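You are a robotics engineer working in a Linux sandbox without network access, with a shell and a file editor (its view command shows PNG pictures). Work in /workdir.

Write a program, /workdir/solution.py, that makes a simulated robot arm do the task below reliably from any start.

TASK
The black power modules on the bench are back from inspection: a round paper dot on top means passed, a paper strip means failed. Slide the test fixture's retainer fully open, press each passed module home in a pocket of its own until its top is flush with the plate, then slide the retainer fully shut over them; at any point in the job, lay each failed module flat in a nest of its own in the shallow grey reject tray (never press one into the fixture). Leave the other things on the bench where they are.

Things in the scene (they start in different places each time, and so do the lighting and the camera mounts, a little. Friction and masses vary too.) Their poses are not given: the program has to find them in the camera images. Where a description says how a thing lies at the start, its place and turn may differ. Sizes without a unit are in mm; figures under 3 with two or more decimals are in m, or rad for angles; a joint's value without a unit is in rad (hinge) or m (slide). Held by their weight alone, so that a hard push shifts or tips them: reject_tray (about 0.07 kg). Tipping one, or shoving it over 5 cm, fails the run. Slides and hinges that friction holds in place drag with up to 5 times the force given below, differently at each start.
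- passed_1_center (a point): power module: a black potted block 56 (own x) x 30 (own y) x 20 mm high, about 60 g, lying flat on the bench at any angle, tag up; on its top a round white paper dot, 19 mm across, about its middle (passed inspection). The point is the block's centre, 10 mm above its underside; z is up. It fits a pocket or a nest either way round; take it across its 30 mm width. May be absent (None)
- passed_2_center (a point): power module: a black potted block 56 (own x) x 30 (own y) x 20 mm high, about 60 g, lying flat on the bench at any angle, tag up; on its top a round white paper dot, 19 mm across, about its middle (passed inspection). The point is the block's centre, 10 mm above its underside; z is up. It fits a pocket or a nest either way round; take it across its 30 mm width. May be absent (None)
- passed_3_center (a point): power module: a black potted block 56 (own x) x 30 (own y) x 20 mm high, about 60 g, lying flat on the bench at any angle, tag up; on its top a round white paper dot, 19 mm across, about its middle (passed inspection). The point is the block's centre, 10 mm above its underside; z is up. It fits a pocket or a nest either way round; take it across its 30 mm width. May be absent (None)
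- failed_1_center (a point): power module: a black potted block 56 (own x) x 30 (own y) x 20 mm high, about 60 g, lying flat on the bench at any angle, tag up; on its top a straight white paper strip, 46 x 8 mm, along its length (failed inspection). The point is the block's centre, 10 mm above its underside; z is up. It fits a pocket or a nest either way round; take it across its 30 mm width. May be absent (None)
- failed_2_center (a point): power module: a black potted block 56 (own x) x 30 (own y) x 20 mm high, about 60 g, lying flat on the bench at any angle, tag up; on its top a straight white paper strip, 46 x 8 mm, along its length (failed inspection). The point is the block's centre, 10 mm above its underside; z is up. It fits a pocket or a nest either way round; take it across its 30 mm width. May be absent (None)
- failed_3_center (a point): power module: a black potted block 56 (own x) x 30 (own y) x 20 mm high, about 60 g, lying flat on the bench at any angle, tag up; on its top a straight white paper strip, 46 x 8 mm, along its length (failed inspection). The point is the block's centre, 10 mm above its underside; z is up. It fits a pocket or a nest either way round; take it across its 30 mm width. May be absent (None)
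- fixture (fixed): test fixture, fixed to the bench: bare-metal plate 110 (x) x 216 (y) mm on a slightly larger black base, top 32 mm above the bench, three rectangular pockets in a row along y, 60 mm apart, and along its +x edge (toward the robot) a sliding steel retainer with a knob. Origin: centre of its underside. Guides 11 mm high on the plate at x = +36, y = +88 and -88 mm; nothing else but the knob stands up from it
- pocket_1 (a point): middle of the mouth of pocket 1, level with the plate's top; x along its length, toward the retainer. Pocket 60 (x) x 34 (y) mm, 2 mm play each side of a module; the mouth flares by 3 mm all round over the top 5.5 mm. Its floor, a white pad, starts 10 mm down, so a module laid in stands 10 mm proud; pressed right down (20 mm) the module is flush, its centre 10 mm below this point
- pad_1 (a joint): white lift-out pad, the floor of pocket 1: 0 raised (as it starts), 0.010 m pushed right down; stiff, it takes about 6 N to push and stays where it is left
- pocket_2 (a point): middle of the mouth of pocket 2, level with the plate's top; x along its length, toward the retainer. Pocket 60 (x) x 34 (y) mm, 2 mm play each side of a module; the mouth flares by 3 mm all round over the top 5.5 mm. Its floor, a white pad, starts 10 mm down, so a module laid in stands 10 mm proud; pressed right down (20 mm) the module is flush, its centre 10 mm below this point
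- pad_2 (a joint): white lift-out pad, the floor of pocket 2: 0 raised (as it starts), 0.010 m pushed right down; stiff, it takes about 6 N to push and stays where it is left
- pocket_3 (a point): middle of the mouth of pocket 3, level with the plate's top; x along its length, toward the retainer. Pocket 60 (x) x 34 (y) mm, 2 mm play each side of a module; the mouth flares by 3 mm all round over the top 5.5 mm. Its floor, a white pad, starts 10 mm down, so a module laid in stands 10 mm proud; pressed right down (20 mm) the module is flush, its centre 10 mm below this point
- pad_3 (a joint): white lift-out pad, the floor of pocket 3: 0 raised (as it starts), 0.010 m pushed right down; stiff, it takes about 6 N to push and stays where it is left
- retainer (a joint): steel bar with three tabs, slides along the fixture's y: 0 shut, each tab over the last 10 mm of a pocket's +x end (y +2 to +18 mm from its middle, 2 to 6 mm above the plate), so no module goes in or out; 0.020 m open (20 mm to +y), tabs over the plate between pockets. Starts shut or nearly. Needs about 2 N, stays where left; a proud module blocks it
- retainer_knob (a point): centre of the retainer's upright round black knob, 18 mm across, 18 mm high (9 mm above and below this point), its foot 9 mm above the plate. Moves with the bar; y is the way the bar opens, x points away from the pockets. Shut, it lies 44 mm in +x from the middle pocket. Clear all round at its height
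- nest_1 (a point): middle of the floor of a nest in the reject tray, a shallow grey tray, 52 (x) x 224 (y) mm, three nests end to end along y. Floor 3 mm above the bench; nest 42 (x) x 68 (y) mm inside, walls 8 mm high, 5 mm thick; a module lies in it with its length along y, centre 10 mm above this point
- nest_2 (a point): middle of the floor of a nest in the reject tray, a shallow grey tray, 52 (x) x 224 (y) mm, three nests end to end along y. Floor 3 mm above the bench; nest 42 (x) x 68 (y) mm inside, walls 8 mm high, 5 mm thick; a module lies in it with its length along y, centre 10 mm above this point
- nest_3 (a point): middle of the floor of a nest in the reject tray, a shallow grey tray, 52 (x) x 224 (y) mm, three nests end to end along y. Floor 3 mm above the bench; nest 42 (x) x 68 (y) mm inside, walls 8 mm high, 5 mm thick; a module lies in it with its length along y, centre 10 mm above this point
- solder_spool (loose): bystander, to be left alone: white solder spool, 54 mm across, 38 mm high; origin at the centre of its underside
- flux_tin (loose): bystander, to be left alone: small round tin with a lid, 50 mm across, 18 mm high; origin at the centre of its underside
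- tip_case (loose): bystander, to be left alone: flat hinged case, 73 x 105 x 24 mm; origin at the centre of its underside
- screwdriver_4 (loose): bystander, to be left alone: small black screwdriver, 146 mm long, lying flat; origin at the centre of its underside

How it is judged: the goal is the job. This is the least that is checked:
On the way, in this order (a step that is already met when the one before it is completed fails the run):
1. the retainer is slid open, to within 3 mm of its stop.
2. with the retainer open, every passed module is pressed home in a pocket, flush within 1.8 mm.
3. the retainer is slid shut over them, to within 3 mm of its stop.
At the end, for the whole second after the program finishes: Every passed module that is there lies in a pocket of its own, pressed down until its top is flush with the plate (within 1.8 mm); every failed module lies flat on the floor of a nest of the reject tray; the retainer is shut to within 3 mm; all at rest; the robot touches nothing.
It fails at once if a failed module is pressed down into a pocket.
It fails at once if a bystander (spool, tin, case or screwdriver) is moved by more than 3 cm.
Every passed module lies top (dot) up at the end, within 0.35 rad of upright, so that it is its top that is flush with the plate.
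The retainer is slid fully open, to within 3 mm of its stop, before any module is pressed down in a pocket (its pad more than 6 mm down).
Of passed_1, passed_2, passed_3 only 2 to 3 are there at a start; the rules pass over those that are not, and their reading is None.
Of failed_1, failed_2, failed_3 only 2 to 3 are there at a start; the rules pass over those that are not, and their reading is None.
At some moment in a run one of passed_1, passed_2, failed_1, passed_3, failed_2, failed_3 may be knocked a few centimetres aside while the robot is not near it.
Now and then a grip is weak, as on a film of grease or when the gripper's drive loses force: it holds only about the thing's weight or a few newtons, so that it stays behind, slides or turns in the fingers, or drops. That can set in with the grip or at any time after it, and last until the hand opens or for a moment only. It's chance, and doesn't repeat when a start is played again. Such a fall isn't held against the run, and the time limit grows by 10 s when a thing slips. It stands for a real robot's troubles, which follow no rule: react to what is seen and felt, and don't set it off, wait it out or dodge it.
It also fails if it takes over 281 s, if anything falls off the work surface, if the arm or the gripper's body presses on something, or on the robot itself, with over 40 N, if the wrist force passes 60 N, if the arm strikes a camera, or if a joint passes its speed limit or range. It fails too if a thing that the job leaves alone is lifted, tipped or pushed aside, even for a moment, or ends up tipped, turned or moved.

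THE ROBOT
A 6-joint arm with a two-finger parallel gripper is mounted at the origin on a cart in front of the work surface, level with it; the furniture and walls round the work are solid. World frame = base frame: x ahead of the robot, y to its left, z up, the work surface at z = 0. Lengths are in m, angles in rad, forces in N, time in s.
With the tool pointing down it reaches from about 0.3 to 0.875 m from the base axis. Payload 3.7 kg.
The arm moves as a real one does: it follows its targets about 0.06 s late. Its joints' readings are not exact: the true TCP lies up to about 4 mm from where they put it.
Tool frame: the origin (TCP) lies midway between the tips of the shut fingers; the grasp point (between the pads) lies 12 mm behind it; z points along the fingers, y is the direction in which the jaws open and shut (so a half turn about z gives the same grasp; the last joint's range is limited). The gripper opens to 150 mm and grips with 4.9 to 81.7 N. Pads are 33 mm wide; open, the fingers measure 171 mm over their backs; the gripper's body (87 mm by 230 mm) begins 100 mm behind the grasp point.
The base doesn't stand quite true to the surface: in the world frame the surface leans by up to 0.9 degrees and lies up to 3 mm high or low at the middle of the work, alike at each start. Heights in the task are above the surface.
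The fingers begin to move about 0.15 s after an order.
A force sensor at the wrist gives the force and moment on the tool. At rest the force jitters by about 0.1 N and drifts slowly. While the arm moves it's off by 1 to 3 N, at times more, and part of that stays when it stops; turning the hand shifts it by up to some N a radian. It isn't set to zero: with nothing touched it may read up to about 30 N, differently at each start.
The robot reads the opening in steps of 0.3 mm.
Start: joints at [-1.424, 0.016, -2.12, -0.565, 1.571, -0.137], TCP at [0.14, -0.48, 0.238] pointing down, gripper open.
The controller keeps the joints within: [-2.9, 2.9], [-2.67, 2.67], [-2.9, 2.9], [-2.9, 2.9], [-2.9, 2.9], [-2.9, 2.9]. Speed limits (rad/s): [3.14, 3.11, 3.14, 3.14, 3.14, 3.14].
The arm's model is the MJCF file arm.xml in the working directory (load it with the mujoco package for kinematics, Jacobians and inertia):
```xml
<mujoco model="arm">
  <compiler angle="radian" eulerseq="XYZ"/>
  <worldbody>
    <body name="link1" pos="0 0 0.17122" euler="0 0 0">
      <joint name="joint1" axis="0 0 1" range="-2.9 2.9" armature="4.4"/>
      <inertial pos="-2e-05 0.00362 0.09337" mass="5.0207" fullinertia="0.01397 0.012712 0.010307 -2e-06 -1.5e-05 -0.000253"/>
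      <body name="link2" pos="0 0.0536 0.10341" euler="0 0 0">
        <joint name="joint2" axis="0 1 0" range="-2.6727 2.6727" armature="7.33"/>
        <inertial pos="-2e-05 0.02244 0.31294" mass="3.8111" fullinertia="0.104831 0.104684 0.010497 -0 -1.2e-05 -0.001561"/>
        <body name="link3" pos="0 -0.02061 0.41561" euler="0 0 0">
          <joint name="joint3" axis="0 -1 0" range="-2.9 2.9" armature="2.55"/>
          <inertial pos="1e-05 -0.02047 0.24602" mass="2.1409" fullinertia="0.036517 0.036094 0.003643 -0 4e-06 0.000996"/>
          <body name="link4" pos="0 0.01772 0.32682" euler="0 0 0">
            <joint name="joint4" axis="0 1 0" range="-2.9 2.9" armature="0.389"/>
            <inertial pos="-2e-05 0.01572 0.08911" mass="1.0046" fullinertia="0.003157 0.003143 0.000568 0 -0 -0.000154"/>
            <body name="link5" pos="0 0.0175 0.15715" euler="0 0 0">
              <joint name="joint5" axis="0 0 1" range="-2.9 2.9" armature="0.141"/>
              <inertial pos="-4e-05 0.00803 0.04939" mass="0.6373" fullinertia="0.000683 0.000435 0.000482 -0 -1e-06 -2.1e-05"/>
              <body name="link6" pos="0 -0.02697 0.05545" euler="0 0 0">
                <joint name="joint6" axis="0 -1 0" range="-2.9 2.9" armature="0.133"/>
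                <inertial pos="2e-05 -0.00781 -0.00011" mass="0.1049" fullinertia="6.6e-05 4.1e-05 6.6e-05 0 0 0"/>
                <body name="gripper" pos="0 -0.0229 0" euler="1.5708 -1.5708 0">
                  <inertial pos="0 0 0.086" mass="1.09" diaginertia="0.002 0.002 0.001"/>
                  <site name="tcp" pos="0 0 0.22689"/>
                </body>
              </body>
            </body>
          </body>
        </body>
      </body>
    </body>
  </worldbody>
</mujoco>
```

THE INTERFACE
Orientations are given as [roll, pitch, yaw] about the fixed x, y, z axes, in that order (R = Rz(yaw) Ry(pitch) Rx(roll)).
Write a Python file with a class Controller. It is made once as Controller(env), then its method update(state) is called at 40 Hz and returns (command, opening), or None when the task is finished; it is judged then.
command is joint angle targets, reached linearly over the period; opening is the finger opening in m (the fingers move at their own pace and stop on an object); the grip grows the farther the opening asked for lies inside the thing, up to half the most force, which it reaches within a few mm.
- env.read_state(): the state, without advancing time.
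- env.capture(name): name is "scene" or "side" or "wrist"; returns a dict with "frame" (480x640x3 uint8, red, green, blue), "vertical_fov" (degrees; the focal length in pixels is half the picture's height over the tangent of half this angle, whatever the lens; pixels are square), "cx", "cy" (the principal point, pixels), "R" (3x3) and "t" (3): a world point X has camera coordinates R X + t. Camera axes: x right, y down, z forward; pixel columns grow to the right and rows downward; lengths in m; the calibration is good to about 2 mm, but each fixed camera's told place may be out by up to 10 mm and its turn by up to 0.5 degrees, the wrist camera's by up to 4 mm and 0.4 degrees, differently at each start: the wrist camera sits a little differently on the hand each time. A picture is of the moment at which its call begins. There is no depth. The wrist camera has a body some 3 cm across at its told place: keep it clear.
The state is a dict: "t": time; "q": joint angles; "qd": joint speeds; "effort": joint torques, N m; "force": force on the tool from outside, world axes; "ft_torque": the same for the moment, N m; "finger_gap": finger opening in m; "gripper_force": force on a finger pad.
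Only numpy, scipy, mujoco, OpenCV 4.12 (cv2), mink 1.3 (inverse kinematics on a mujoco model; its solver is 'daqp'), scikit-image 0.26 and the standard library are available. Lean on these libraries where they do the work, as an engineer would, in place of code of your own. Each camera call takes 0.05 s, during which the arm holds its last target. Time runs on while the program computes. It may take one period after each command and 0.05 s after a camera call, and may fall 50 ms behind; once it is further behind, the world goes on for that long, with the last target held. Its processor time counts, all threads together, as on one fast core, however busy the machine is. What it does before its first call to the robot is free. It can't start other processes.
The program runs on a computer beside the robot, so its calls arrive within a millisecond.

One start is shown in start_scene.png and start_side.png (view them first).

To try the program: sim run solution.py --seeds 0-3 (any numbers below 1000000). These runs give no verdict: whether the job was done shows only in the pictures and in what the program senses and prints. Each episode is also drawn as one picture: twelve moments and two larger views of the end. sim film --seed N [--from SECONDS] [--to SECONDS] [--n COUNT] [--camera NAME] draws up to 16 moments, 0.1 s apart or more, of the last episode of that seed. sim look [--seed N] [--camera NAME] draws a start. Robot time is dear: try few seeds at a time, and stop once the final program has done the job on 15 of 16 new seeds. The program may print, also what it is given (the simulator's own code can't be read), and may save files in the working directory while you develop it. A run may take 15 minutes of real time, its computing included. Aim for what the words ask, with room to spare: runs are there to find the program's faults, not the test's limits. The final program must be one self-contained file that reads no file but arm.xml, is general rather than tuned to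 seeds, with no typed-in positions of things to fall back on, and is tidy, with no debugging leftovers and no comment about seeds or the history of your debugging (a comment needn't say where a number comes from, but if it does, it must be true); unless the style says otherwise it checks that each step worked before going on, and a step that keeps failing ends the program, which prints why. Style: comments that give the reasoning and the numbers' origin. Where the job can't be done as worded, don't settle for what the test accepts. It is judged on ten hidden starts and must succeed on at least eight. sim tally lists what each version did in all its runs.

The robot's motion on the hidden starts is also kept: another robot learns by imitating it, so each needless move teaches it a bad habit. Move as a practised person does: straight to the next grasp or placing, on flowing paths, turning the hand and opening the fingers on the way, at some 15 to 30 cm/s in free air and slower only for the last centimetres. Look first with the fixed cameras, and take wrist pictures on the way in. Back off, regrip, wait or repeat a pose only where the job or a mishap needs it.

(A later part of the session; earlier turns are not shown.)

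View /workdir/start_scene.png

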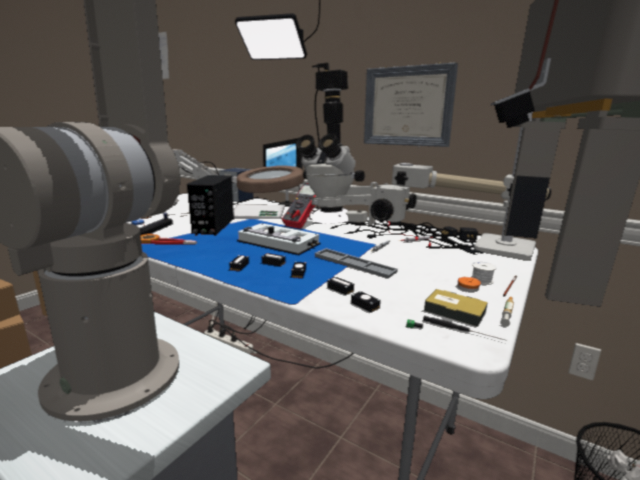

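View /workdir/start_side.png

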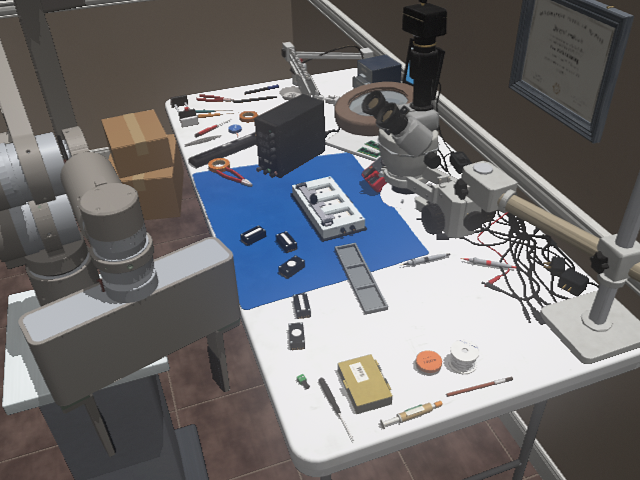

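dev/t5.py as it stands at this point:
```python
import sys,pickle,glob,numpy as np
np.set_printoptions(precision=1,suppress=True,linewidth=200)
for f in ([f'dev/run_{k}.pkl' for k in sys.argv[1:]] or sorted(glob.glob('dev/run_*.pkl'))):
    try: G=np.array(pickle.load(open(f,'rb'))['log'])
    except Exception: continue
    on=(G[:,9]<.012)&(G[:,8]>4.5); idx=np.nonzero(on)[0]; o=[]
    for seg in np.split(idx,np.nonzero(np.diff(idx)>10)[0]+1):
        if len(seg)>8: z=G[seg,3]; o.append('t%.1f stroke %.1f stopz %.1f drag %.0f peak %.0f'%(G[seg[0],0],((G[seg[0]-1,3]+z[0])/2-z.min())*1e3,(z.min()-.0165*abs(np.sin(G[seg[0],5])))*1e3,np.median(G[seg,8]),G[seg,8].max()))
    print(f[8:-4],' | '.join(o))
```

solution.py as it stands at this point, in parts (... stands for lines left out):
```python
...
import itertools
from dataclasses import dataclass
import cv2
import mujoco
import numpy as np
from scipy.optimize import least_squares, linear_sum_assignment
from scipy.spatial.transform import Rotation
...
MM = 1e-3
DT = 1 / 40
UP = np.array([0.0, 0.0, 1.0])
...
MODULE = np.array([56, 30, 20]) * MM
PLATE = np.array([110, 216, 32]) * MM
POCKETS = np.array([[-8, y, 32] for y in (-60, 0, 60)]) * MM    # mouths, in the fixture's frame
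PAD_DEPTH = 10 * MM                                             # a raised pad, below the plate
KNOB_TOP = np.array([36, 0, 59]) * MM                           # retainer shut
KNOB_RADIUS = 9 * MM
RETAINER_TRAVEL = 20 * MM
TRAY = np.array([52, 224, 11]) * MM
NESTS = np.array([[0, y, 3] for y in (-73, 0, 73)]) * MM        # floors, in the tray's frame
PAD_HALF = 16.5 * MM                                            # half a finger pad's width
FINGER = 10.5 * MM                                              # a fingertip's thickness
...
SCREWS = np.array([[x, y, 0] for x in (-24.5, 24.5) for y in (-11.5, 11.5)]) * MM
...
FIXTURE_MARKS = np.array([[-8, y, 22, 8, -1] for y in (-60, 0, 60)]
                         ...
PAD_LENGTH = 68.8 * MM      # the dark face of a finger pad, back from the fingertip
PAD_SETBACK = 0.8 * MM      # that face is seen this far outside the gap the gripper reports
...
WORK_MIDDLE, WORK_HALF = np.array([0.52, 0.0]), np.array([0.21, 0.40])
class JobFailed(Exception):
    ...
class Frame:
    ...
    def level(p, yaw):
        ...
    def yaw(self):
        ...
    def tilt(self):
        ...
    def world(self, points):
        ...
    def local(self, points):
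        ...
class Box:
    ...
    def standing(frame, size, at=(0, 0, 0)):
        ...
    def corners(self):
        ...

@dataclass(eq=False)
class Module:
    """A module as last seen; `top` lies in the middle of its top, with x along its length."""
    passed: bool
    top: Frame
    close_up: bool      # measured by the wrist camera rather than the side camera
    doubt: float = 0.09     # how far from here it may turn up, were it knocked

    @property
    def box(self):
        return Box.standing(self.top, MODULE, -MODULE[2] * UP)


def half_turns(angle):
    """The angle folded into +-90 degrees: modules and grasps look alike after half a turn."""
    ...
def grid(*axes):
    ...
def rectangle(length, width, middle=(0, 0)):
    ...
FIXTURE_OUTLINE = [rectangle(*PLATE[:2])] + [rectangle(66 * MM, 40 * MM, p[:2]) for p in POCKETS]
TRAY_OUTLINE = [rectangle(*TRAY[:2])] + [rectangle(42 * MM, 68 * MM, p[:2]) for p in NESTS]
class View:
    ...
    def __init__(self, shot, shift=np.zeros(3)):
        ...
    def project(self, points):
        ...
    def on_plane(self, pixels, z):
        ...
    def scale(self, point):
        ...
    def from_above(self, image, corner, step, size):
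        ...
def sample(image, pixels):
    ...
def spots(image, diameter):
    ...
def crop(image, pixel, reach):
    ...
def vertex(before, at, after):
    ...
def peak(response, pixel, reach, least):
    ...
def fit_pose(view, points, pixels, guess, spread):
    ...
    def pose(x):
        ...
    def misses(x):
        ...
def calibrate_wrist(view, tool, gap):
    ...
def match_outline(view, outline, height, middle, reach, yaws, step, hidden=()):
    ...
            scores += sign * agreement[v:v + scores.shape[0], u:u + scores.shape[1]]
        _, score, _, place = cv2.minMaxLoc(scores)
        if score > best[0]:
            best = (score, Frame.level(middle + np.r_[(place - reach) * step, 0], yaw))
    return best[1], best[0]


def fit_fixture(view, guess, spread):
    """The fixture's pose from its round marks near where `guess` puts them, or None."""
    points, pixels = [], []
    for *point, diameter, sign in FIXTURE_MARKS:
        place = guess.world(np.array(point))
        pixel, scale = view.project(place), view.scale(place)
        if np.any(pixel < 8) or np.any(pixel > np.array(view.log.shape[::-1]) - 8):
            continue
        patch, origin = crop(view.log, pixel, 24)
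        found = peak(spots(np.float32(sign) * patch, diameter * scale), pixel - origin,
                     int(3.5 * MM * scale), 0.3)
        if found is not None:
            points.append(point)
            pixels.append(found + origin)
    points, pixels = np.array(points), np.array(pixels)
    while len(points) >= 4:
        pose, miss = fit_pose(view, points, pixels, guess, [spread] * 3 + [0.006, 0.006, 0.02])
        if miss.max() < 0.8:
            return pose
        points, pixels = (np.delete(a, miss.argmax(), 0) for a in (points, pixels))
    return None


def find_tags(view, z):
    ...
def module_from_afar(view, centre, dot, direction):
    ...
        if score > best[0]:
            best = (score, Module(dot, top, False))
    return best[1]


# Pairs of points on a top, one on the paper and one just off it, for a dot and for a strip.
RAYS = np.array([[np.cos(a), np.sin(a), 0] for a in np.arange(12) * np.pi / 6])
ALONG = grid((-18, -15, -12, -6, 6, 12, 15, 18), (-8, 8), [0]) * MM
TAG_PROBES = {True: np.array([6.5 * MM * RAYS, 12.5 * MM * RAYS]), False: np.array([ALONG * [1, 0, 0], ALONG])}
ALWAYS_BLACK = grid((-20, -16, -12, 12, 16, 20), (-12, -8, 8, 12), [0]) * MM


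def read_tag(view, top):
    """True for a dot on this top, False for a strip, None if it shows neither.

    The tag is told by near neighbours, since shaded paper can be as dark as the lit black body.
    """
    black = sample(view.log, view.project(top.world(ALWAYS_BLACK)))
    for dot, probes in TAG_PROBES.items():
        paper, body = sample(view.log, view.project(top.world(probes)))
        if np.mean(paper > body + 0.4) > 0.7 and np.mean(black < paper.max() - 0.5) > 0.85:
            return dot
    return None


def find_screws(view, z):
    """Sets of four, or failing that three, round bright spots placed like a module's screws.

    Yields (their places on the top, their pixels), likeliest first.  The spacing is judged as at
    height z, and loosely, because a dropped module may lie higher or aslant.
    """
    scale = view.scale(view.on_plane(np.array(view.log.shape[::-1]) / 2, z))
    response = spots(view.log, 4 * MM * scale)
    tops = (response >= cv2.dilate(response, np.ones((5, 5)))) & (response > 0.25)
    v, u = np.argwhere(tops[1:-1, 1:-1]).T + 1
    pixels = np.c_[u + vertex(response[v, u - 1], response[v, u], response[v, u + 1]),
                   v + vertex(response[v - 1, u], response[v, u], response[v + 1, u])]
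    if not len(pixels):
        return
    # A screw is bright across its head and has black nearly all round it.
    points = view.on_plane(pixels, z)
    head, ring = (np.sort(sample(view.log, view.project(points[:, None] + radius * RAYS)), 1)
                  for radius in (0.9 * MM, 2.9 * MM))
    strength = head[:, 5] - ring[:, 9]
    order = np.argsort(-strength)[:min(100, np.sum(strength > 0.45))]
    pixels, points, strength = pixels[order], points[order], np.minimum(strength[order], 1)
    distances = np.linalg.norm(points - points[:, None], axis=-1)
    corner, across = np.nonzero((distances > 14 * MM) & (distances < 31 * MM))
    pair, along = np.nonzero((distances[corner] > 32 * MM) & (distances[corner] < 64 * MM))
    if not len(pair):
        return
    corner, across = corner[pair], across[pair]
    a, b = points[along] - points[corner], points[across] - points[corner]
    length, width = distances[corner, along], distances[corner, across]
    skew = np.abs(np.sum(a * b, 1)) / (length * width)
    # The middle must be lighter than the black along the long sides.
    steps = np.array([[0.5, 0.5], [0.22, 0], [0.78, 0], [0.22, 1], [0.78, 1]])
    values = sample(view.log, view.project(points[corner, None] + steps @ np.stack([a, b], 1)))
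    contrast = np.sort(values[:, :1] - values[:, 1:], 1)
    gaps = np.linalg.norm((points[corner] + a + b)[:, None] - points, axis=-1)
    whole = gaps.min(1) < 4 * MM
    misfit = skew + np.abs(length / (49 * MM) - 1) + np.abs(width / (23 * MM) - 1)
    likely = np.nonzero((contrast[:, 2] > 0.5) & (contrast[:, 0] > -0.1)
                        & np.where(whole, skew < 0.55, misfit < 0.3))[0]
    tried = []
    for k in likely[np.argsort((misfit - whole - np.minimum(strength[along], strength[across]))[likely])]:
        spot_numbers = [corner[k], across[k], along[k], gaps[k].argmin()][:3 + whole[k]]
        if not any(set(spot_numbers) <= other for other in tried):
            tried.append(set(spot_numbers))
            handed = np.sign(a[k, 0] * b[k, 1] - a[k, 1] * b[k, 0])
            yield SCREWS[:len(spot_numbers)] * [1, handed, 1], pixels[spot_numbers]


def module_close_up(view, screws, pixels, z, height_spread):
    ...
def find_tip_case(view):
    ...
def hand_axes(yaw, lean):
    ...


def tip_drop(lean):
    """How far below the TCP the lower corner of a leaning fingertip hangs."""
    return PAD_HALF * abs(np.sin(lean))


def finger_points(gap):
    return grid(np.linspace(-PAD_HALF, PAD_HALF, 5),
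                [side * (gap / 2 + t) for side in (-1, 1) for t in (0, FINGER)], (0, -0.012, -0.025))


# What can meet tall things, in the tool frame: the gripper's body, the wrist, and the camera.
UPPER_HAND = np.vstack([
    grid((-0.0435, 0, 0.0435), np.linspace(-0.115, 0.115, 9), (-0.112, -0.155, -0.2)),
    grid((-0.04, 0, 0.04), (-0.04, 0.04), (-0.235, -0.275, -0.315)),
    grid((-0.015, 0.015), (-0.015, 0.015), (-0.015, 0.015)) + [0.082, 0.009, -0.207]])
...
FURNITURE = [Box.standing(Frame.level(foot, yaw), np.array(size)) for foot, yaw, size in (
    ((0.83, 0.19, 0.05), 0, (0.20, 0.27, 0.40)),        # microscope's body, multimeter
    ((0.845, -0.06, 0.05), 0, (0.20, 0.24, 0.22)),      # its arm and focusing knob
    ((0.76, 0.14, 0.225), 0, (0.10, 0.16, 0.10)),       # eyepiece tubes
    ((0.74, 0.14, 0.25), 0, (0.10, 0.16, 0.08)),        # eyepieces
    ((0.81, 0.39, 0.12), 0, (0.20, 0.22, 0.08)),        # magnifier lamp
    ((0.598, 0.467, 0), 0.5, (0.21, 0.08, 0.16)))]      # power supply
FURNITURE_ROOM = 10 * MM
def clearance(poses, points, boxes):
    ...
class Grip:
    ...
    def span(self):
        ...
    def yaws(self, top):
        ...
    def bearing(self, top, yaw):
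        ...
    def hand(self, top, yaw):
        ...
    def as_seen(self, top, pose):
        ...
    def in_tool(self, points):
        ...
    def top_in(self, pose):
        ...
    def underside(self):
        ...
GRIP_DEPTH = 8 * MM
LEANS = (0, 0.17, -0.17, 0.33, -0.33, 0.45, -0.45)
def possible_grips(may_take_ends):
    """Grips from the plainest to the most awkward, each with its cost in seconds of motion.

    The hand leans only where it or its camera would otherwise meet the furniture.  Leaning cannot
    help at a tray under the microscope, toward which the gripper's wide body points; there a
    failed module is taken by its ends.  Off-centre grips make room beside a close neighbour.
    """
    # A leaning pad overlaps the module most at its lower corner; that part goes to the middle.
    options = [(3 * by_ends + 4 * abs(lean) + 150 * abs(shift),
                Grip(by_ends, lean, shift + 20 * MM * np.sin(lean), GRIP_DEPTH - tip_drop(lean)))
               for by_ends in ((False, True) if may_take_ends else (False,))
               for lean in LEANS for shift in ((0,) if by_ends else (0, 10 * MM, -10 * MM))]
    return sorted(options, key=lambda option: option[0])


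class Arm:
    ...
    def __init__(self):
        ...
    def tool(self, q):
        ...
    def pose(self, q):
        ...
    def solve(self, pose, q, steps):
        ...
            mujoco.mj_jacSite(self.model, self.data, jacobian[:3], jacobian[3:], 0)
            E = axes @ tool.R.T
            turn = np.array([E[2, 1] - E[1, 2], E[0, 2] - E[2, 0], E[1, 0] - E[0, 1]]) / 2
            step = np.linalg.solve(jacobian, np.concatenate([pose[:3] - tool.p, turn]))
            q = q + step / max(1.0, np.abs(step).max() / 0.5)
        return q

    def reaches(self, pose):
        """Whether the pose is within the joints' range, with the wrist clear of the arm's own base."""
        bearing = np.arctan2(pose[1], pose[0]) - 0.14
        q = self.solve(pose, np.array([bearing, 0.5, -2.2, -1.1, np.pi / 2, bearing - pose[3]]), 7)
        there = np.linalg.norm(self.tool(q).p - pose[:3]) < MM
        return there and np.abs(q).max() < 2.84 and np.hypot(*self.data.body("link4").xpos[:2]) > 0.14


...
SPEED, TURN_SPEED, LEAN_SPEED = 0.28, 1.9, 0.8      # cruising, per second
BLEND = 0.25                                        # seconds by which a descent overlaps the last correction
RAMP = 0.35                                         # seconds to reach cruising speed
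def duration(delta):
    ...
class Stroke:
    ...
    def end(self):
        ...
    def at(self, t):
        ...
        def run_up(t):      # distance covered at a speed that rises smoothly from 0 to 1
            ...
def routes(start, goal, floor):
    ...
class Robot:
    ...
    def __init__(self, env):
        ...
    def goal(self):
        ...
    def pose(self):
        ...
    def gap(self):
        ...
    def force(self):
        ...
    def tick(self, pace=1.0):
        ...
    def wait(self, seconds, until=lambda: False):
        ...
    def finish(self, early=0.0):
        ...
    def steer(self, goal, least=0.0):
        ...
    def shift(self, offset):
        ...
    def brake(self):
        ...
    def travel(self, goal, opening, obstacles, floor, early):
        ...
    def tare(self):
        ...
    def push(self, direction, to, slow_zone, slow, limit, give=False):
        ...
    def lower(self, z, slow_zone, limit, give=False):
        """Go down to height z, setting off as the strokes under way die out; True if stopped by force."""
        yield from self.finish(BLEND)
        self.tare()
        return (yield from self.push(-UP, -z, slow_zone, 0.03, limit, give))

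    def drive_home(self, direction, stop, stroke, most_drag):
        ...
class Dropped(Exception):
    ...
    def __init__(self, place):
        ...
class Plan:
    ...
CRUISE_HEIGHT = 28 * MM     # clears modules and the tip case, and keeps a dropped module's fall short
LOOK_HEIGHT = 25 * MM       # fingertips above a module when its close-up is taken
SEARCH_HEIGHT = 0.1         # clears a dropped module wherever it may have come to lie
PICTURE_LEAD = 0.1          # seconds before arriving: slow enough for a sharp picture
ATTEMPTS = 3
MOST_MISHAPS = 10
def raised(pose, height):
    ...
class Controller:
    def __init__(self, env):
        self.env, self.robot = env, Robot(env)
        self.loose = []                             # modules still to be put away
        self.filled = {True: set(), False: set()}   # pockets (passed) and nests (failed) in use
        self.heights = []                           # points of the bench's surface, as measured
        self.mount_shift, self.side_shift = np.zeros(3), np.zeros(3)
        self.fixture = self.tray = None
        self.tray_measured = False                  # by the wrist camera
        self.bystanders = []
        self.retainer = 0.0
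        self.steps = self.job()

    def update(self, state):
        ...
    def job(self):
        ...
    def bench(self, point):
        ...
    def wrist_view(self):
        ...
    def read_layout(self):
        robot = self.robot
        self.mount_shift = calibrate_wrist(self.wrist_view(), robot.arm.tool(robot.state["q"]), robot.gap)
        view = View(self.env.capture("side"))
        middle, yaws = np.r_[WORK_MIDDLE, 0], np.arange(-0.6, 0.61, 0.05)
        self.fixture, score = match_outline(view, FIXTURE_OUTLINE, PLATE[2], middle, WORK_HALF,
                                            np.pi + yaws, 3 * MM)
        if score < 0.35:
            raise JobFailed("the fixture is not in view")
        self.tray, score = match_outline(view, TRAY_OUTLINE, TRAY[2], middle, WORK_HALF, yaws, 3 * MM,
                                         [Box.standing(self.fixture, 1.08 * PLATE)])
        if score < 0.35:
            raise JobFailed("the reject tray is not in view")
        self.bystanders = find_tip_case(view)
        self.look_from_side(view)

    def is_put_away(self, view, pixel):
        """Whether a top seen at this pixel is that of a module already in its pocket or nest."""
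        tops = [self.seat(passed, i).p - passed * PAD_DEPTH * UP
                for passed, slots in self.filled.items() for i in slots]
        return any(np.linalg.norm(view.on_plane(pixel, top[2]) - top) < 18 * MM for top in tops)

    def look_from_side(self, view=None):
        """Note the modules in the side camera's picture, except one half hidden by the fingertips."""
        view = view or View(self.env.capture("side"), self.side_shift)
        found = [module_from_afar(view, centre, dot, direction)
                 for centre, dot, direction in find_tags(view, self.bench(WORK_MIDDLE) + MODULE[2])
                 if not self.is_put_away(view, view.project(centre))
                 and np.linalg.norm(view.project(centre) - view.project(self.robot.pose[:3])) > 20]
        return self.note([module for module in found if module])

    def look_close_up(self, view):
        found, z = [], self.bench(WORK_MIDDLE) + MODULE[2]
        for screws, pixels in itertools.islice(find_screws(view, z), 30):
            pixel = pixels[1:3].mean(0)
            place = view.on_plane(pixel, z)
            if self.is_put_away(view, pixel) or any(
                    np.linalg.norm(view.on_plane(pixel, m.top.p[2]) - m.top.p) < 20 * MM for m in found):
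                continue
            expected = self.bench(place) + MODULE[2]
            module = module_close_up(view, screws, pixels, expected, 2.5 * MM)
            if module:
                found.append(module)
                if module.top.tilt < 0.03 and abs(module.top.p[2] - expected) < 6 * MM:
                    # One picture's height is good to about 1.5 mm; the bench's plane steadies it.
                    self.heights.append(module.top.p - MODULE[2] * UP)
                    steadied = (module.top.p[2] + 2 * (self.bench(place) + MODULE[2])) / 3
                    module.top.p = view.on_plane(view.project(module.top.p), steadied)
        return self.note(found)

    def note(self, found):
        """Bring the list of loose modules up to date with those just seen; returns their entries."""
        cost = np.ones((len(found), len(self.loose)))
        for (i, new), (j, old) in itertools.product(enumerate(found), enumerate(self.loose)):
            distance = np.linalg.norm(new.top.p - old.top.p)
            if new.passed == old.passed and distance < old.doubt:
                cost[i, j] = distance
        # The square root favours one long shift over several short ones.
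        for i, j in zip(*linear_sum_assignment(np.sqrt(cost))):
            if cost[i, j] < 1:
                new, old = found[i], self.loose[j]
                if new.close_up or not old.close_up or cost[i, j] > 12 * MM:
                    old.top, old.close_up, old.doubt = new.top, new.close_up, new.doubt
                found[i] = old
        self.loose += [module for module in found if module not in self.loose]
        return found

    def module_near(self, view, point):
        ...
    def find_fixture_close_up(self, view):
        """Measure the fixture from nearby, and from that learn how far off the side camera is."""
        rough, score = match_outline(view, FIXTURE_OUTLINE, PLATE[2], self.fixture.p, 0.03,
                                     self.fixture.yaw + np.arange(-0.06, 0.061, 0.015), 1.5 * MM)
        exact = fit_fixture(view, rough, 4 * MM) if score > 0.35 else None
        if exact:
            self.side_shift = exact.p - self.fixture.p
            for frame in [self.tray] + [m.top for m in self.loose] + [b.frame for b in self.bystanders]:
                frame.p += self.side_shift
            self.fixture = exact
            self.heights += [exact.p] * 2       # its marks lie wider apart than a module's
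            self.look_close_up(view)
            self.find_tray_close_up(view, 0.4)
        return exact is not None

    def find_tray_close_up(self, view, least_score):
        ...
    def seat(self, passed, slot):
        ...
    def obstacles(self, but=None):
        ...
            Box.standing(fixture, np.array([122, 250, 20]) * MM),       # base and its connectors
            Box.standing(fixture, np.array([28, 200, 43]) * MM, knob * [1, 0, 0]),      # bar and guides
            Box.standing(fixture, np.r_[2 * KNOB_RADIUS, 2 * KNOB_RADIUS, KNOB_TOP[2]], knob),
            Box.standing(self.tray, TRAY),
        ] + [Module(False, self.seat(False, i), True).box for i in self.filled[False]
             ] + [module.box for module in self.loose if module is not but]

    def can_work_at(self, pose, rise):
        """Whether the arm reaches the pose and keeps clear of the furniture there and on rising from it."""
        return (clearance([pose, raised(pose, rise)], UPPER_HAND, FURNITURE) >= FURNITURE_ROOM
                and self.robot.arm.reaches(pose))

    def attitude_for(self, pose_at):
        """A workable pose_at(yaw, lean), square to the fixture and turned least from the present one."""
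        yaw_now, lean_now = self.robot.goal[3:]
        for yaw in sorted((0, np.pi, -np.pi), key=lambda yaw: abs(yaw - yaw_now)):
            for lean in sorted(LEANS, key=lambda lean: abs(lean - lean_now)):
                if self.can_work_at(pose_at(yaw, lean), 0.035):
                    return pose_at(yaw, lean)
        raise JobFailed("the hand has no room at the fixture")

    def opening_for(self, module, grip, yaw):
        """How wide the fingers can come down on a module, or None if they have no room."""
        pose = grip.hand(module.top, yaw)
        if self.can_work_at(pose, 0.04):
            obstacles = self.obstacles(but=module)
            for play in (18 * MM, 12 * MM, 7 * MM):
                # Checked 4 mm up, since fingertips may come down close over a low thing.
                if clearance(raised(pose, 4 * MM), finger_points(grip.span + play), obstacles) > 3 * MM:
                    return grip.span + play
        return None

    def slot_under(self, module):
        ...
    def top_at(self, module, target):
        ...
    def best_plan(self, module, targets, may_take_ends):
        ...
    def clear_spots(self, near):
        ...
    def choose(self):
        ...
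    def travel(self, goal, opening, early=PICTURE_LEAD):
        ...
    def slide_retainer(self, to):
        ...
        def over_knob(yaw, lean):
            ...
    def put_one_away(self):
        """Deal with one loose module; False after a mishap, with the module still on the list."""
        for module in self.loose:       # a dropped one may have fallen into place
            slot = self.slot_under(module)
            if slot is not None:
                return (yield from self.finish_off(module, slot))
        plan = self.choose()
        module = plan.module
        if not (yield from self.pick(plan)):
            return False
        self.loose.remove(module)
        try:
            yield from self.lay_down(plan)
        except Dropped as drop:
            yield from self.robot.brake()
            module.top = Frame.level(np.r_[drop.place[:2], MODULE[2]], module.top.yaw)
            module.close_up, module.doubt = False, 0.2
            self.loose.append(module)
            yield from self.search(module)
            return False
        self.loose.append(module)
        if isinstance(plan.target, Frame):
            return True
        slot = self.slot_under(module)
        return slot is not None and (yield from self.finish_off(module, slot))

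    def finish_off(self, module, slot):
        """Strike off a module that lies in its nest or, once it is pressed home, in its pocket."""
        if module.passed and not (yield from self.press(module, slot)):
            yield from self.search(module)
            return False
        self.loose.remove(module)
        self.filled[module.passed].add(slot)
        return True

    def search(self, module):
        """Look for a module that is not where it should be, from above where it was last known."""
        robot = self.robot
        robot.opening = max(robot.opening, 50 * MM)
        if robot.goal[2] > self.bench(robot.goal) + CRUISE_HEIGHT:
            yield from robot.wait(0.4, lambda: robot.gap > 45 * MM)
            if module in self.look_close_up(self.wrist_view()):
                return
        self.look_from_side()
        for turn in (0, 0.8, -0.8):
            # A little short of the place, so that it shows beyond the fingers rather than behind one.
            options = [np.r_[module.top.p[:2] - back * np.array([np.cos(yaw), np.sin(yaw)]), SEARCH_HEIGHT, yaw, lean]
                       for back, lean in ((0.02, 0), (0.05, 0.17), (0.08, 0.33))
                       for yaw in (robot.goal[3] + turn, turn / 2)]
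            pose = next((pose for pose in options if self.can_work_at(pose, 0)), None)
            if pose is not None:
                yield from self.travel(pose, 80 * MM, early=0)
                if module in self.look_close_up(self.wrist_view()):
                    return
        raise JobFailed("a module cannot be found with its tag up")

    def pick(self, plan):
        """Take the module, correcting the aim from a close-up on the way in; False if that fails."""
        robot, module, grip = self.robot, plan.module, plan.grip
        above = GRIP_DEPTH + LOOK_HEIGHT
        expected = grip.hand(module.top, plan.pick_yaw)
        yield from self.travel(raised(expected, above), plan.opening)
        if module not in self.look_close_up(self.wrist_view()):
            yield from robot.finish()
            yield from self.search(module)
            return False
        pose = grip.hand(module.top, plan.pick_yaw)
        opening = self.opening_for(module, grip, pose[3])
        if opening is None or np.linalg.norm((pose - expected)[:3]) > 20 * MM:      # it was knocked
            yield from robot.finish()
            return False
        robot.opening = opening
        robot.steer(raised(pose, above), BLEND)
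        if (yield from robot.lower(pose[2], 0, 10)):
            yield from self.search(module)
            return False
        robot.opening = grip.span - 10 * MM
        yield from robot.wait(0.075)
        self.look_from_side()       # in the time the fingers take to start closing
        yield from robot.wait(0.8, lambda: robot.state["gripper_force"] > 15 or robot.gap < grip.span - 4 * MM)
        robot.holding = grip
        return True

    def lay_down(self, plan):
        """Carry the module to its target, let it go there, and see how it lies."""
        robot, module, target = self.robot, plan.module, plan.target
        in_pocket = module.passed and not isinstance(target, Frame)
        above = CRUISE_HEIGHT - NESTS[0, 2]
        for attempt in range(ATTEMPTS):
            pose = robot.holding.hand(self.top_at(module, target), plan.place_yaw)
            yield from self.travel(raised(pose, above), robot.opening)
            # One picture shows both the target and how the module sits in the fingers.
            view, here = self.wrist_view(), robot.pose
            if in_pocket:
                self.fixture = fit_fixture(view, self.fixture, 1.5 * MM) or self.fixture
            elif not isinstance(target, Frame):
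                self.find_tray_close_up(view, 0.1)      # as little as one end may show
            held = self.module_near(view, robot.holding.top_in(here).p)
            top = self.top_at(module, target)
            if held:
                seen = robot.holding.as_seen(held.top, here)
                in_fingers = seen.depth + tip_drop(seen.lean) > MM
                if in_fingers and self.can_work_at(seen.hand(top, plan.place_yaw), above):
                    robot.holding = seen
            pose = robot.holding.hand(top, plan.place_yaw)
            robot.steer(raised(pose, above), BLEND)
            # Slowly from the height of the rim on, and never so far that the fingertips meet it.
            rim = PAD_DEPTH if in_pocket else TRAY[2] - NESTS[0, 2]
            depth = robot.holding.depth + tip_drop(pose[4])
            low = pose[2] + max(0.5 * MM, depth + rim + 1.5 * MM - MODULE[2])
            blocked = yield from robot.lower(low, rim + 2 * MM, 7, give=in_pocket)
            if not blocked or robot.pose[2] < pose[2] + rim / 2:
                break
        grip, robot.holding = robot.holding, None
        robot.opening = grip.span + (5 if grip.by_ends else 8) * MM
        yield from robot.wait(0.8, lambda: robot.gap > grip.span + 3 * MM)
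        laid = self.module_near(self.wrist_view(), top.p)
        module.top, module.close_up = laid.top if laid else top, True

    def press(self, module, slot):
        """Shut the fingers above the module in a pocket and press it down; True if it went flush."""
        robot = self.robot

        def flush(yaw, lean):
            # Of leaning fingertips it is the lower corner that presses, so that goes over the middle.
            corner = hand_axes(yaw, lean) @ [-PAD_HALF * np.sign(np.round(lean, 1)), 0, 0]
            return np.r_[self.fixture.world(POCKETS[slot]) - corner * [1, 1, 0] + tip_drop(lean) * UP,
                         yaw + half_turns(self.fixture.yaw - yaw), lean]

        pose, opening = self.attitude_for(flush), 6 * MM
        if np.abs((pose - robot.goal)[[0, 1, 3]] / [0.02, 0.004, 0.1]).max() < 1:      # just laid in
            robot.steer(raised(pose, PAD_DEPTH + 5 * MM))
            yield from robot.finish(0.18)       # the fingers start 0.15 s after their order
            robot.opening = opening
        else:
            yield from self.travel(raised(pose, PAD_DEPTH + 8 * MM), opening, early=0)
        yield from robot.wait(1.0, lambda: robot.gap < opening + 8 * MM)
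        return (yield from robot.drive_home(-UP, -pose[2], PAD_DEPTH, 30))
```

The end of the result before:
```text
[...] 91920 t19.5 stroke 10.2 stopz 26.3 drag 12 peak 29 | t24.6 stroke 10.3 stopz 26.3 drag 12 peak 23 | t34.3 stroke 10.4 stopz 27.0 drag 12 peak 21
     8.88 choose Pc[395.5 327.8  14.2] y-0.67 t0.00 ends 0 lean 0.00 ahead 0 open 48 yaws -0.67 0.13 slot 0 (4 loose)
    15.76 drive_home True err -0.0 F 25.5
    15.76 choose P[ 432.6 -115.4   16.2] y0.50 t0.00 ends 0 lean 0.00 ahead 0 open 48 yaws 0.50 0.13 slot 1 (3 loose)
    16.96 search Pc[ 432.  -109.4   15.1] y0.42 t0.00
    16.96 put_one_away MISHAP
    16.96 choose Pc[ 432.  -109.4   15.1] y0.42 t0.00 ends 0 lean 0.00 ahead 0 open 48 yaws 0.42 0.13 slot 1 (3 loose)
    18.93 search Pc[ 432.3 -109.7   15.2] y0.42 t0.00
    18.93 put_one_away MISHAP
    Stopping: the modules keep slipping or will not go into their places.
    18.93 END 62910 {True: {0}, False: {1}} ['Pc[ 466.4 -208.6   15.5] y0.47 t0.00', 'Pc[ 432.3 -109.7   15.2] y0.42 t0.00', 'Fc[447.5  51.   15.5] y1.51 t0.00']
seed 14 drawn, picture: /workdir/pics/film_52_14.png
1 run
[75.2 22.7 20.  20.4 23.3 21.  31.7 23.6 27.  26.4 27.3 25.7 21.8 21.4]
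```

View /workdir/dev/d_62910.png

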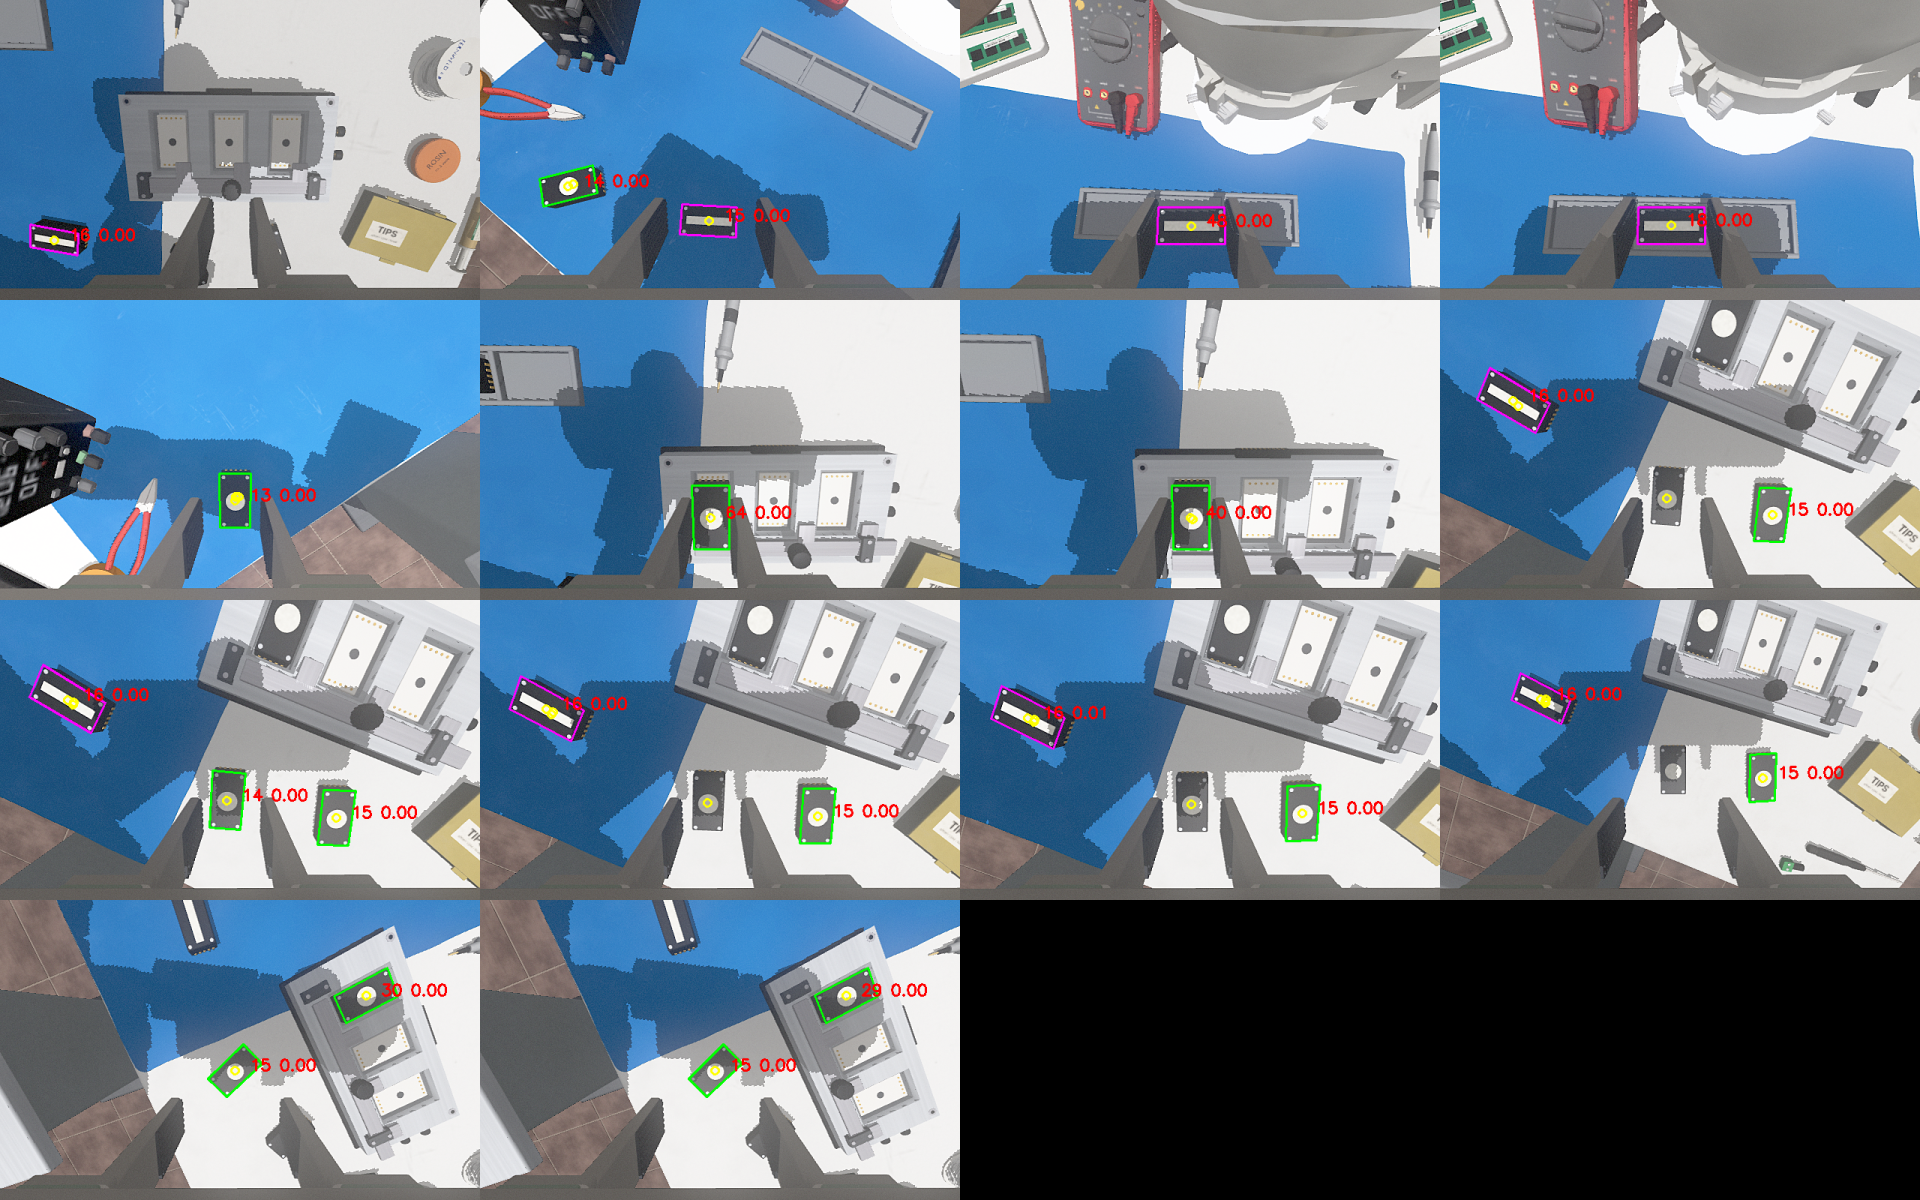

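```bash
cd /workdir; python - <<'E'
s=open('solution.py').read()
def rep(a,b):
    global s
    assert s.count(a)>=1,a
    s=s.replace(a,b)
i=s.index("    black = sample(view.log, view.project(top.world(ALWAYS_BLACK)))"); j=s.index("def find_screws")
s=s[:i]+'''    def shades(points):
        return sample(view.log, view.project(top.world(points)))

    brightest = max(shades(SCREWS).max(), shades(DOT_PROBES[0]).max())
    if np.mean(shades(ALWAYS_BLACK) < brightest - 0.5) < 0.85:
        return None
    dot, strip = (np.mean(paper > body + 0.3) for paper, body in map(shades, (DOT_PROBES, STRIP_PROBES)))
    return bool(dot > strip) if max(dot, strip) > 0.55 and abs(dot - strip) > 0.25 else None


'''+s[j:]
rep("TAG_PROBES = {True: np.array([6.5 * MM * RAYS, 12.5 * MM * RAYS]), False: np.array([ALONG * [1, 0, 0], ALONG])}",
"DOT_PROBES = np.array([7 * MM * RAYS, 12.5 * MM * RAYS])\nSTRIP_PROBES = np.array([ALONG * [1, 0, 0], ALONG])")
rep("ALONG = grid((-18, -15, -12, -6, 6, 12, 15, 18), (-8, 8), [0])","ALONG = grid((-19, -16, -13, -6, 6, 13, 16, 19), (-7.5, 7.5), [0])")
rep("[spread] * 3 + [0.006, 0.006, 0.02])","[spread, spread, height_spread, 0.006, 0.006, 0.02])")
rep("def fit_fixture(view, guess, spread):","def fit_fixture(view, guess, spread, height_spread):")
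rep("fit_fixture(view, rough, 4 * MM)","fit_fixture(view, rough, 4 * MM, 4 * MM)")
rep("fit_fixture(view, self.fixture, 1.5 * MM)","fit_fixture(view, self.fixture, 1.5 * MM, 0.3 * MM)")

# side sightings need confirming
i=s.index("    def look_from_side("); j=s.index("    def look_close_up(")
s=s[:i]+'''    def modules_from_side(self, view):
        """The loose modules in a side picture, except one half hidden by the fingertips."""
        fingertips = view.project(self.robot.pose[:3])
        found = [module_from_afar(view, centre, dot, direction)
                 for centre, dot, direction in find_tags(view, self.bench(WORK_MIDDLE) + MODULE[2])
                 if not self.is_put_away(view, view.project(centre))
                 and np.linalg.norm(view.project(centre) - fingertips) > 20]
        return [module for module in found if module]

    def look_from_side(self):
        """Keep track of modules that were hidden at the start or have been knocked.

        The arm can look like a module from there, so one not known before must be seen twice.
        """
        for new in self.note(self.modules_from_side(View(self.env.capture("side"), self.side_shift)), False):
            if new not in self.loose:
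                if any(np.linalg.norm(new.top.p - old.top.p) < 6 * MM for old in self.glimpsed):
                    self.loose.append(new)
                self.glimpsed.append(new)

'''+s[j:]
rep("self.look_from_side(view)","self.loose = self.modules_from_side(view)")
rep("        return self.note(found)\n","        return self.note(found, True)\n")
rep("def note(self, found):","def note(self, found, add_new):")
rep("        self.loose += [module for module in found if module not in self.loose]\n","        self.loose += [module for module in found if add_new and module not in self.loose]\n")
rep("        self.filled = {","        self.glimpsed = []                          # unconfirmed sightings from the side camera\n        self.filled = {")
rep('''    def search(self, module):
        """Look for a module that is not where it should be, from above where it was last known."""
        robot = self.robot
''','''    def search(self, module):
        """Look for a module that is not where it should be, from above where it was last known."""
        robot, module.doubt = self.robot, 0.2
''')
rep("            module.close_up, module.doubt = False, 0.2\n","            module.close_up = False\n")
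rep('''        raise JobFailed("a module cannot be found with its tag up")
''','''        if module.handled:
            raise JobFailed("a module that slipped cannot be found with its tag up")
        self.loose.remove(module)       # a false sighting, or knocked far and listed again
''')
rep("were it knocked\n","were it knocked\n    handled: bool = False   # it has been in the fingers, so it is certain to exist\n")
rep("        self.loose.remove(module)\n        try:","        self.loose.remove(module)\n        module.handled = True\n        try:")
rep('''        if module not in self.look_close_up(self.wrist_view()):
            yield from robot.finish()
            yield from self.search(module)
            return False
''','''        if module not in self.look_close_up(self.wrist_view()):
            yield from robot.finish()
            # Glare or a shadow's edge can spoil this one view; then a fresh search's measure stands.
            if module not in self.look_close_up(self.wrist_view()) and module is not self.just_found:
                yield from self.search(module)
                return False
        self.just_found = None
''')
rep('''            yield from robot.wait(0.4, lambda: robot.gap > 45 * MM)
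            if module in self.look_close_up(self.wrist_view()):
                return
''','''            yield from robot.wait(0.4, lambda: robot.gap > 45 * MM)
            if module in self.look_close_up(self.wrist_view()):
                return
''')
rep("        robot, module.doubt = self.robot, 0.2\n","        robot, module.doubt, self.just_found = self.robot, 0.2, module\n")
rep("        self.filled = {","        self.just_found = None                      # the module last searched for\n        self.filled = {")

# margins: plan with full room, go on with less
rep('''    def can_work_at(self, pose, rise):
        """Whether the arm reaches the pose and keeps clear of the furniture there and on rising from it."""
        return (clearance([pose, raised(pose, rise)], UPPER_HAND, FURNITURE) >= FURNITURE_ROOM
                and self.robot.arm.reaches(pose))''','''    def can_work_at(self, pose, rise, planned=False):
        """Whether the arm reaches the pose and keeps clear of the furniture there and on rising from it.

        A pose that was `planned` with full margins may use up half of them as it is corrected.
        """
        share = 0.5 if planned else 1.0
        return (clearance([pose, raised(pose, rise)], UPPER_HAND, FURNITURE) >= share * FURNITURE_ROOM
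                and self.robot.arm.reaches(pose, share))''')
rep("def reaches(self, pose):","def reaches(self, pose, share):")
rep('''with the wrist clear of the arm's own base."""''','''with the wrist clear of the arm's own base.

        `share` is how much of the usual margins to keep.
        """''')
rep('''        return there and np.abs(q).max() < 2.84 and np.hypot(*self.data.body("link4").xpos[:2]) > 0.14''',
'''        wrist_radius = np.hypot(*self.data.body("link4").xpos[:2])
        return there and np.abs(q).max() < 2.9 - 0.08 * share and wrist_radius > 0.13 + 0.015 * share''')
rep("def opening_for(self, module, grip, yaw):","def opening_for(self, module, grip, yaw, planned=False):")
rep("if self.can_work_at(pose, 0.04):\n            obstacles","if self.can_work_at(pose, 0.04, planned):\n            obstacles")
rep("self.opening_for(module, grip, pose[3])","self.opening_for(module, grip, pose[3], planned=True)")
rep("self.can_work_at(seen.hand(top, plan.place_yaw), above)","self.can_work_at(seen.hand(top, plan.place_yaw), above, planned=True)")
i=s.index("        def flush(yaw, lean):"); j=s.index("            robot.steer(raised(pose, PAD_DEPTH + 5 * MM))")
s=s[:i]+'''        def flush(yaw, lean):
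            top = Frame(self.seat(True, slot).p - PAD_DEPTH * UP, self.fixture.R)
            return Grip(False, lean, lean_offset(lean), -tip_drop(lean)).hand(top, yaw) * [1, 1, 1, 1, 0] + [0, 0, 0, 0, lean]

        pose, opening = flush(*robot.goal[3:]), 6 * MM
        if np.abs((pose - robot.goal)[[0, 1, 3]] / [0.015, 0.006, 0.1]).max() < 1:      # just laid in
'''+s[j:]
rep('''            top = Frame(self.seat(True, slot).p - PAD_DEPTH * UP, self.fixture.R)
            return Grip(False, lean, lean_offset(lean), -tip_drop(lean)).hand(top, yaw) * [1, 1, 1, 1, 0] + [0, 0, 0, 0, lean]
''','''            top = Frame.level(self.fixture.world(POCKETS[slot]), self.fixture.yaw)
            return Grip(False, lean, lean_offset(lean), -tip_drop(lean)).hand(top, yaw)
''')
rep('''        else:
            yield from self.travel(raised(pose, PAD_DEPTH + 8 * MM), opening, early=0)
''','''        else:
            pose = self.attitude_for(flush)
            yield from self.travel(raised(pose, PAD_DEPTH + 8 * MM), opening, early=0)
''')
rep('''    # A leaning pad overlaps the module most at its lower corner; that part goes to the middle.
''','')
rep("shift + 20 * MM * np.sin(lean)","shift + lean_offset(lean)")
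rep('''def finger_points(''','''def lean_offset(lean):
    """The TCP's offset that brings a leaning pad's lower part, which does the work, near the middle."""
    return 20 * MM * np.sin(lean)


def finger_points(''')
# lower to contact
rep('''            # Slowly from the height of the rim on, and never so far that the fingertips meet it.
            rim = PAD_DEPTH if in_pocket else TRAY[2] - NESTS[0, 2]
            depth = robot.holding.depth + tip_drop(pose[4])
            low = pose[2] + max(0.5 * MM, depth + rim + 1.5 * MM - MODULE[2])
            blocked = yield from robot.lower(low, rim + 2 * MM, 7, give=in_pocket)
            if not blocked or robot.pose[2] < pose[2] + rim / 2:
                break
''','''            if in_pocket:       # the plate's height is well known: stop with the fingertips just above it
                rim = PAD_DEPTH
                low = pose[2] + max(0.5 * MM, robot.holding.depth + tip_drop(pose[4]) - 8.5 * MM)
            else:               # the bench's is less so: go on until it is felt
                rim, low = TRAY[2] - NESTS[0, 2], pose[2] - 5 * MM
            felt = yield from robot.lower(low, pose[2] + rim + 2 * MM - low, 6, give=in_pocket)
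            if not felt or robot.pose[2] < pose[2] + 0.6 * rim:     # else it has landed on a rim
                break
''')
rep('''        grip, robot.holding = robot.holding, None
''','''        grip, robot.holding = robot.holding, None
        if felt:
            robot.shift(0.7 * MM * UP)      # take the load off, so that opening drags nothing
''')
rep('''        laid = self.module_near(self.wrist_view(), top.p)
''','''        top = Frame(np.r_[top.p[:2], grip.top_in(robot.pose).p[2]], top.R)
        laid = self.module_near(self.wrist_view(), top.p)
''')
rep("return (yield from self.push(-UP, -z, slow_zone, 0.03, limit, give))","return (yield from self.push(-UP, -z, slow_zone, 0.028, limit, give))")
open('solution.py','w').write(s)
E
cat > dev/t6.py <<'E'
import sys,pickle,glob; sys.path.insert(0,'.')
import solution as S
from solution import *
arm=Arm(); R=[]; ot=S.read_tag
def spy(view,top):
    sh=lambda p:sample(view.log,view.project(top.world(p))); r=ot(view,top)
    d,st=(np.mean(a>b+.3) for a,b in map(sh,(DOT_PROBES,STRIP_PROBES))); R.append((r,d,st,top.tilt,crop(view.rgb,view.project(top.p),50)[0])); return r
S.read_tag=spy
for f in sorted(glob.glob('dev/run_*.pkl')):
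    L=pickle.load(open(f,'rb'))
    for c in [c for c in L['shots'] if c['name']=='wrist'][1:]:
        v=View(c,arm.tool(c['state']['q']).R@L['mount']); F=[]
        for sc,px in find_screws(v,.016):
            if any(np.linalg.norm(px[1:3].mean(0)-p)<25 for p in F): continue
            if module_close_up(v,sc,px,.016,.0025): F.append(px[1:3].mean(0))
print(len(R),sum(r[0] is None for r in R))
sel=[r for r in R if r[0] is None or abs(r[1]-r[2])<.45 or r[3]>.08]; print(len(sel)); T=[]
for r in sel[:108]:
    im=cv2.resize(((r[4]/255)**.6*255).astype('u1'),(158,158)); cv2.putText(im,'%s %.1f %.1f t%.2f'%(str(r[0])[0],r[1],r[2],r[3]),(2,14),0,.5,(255,0,0),2); T.append(im)
while len(T)%12:T.append(T[0]*0)
cv2.imwrite('dev/m.png',np.vstack([np.hstack(T[i:i+12]) for i in range(0,len(T),12)])[...,::-1])
E
python dev/t6.py
```

View /workdir/dev/m.png

```text
842 3
21
```

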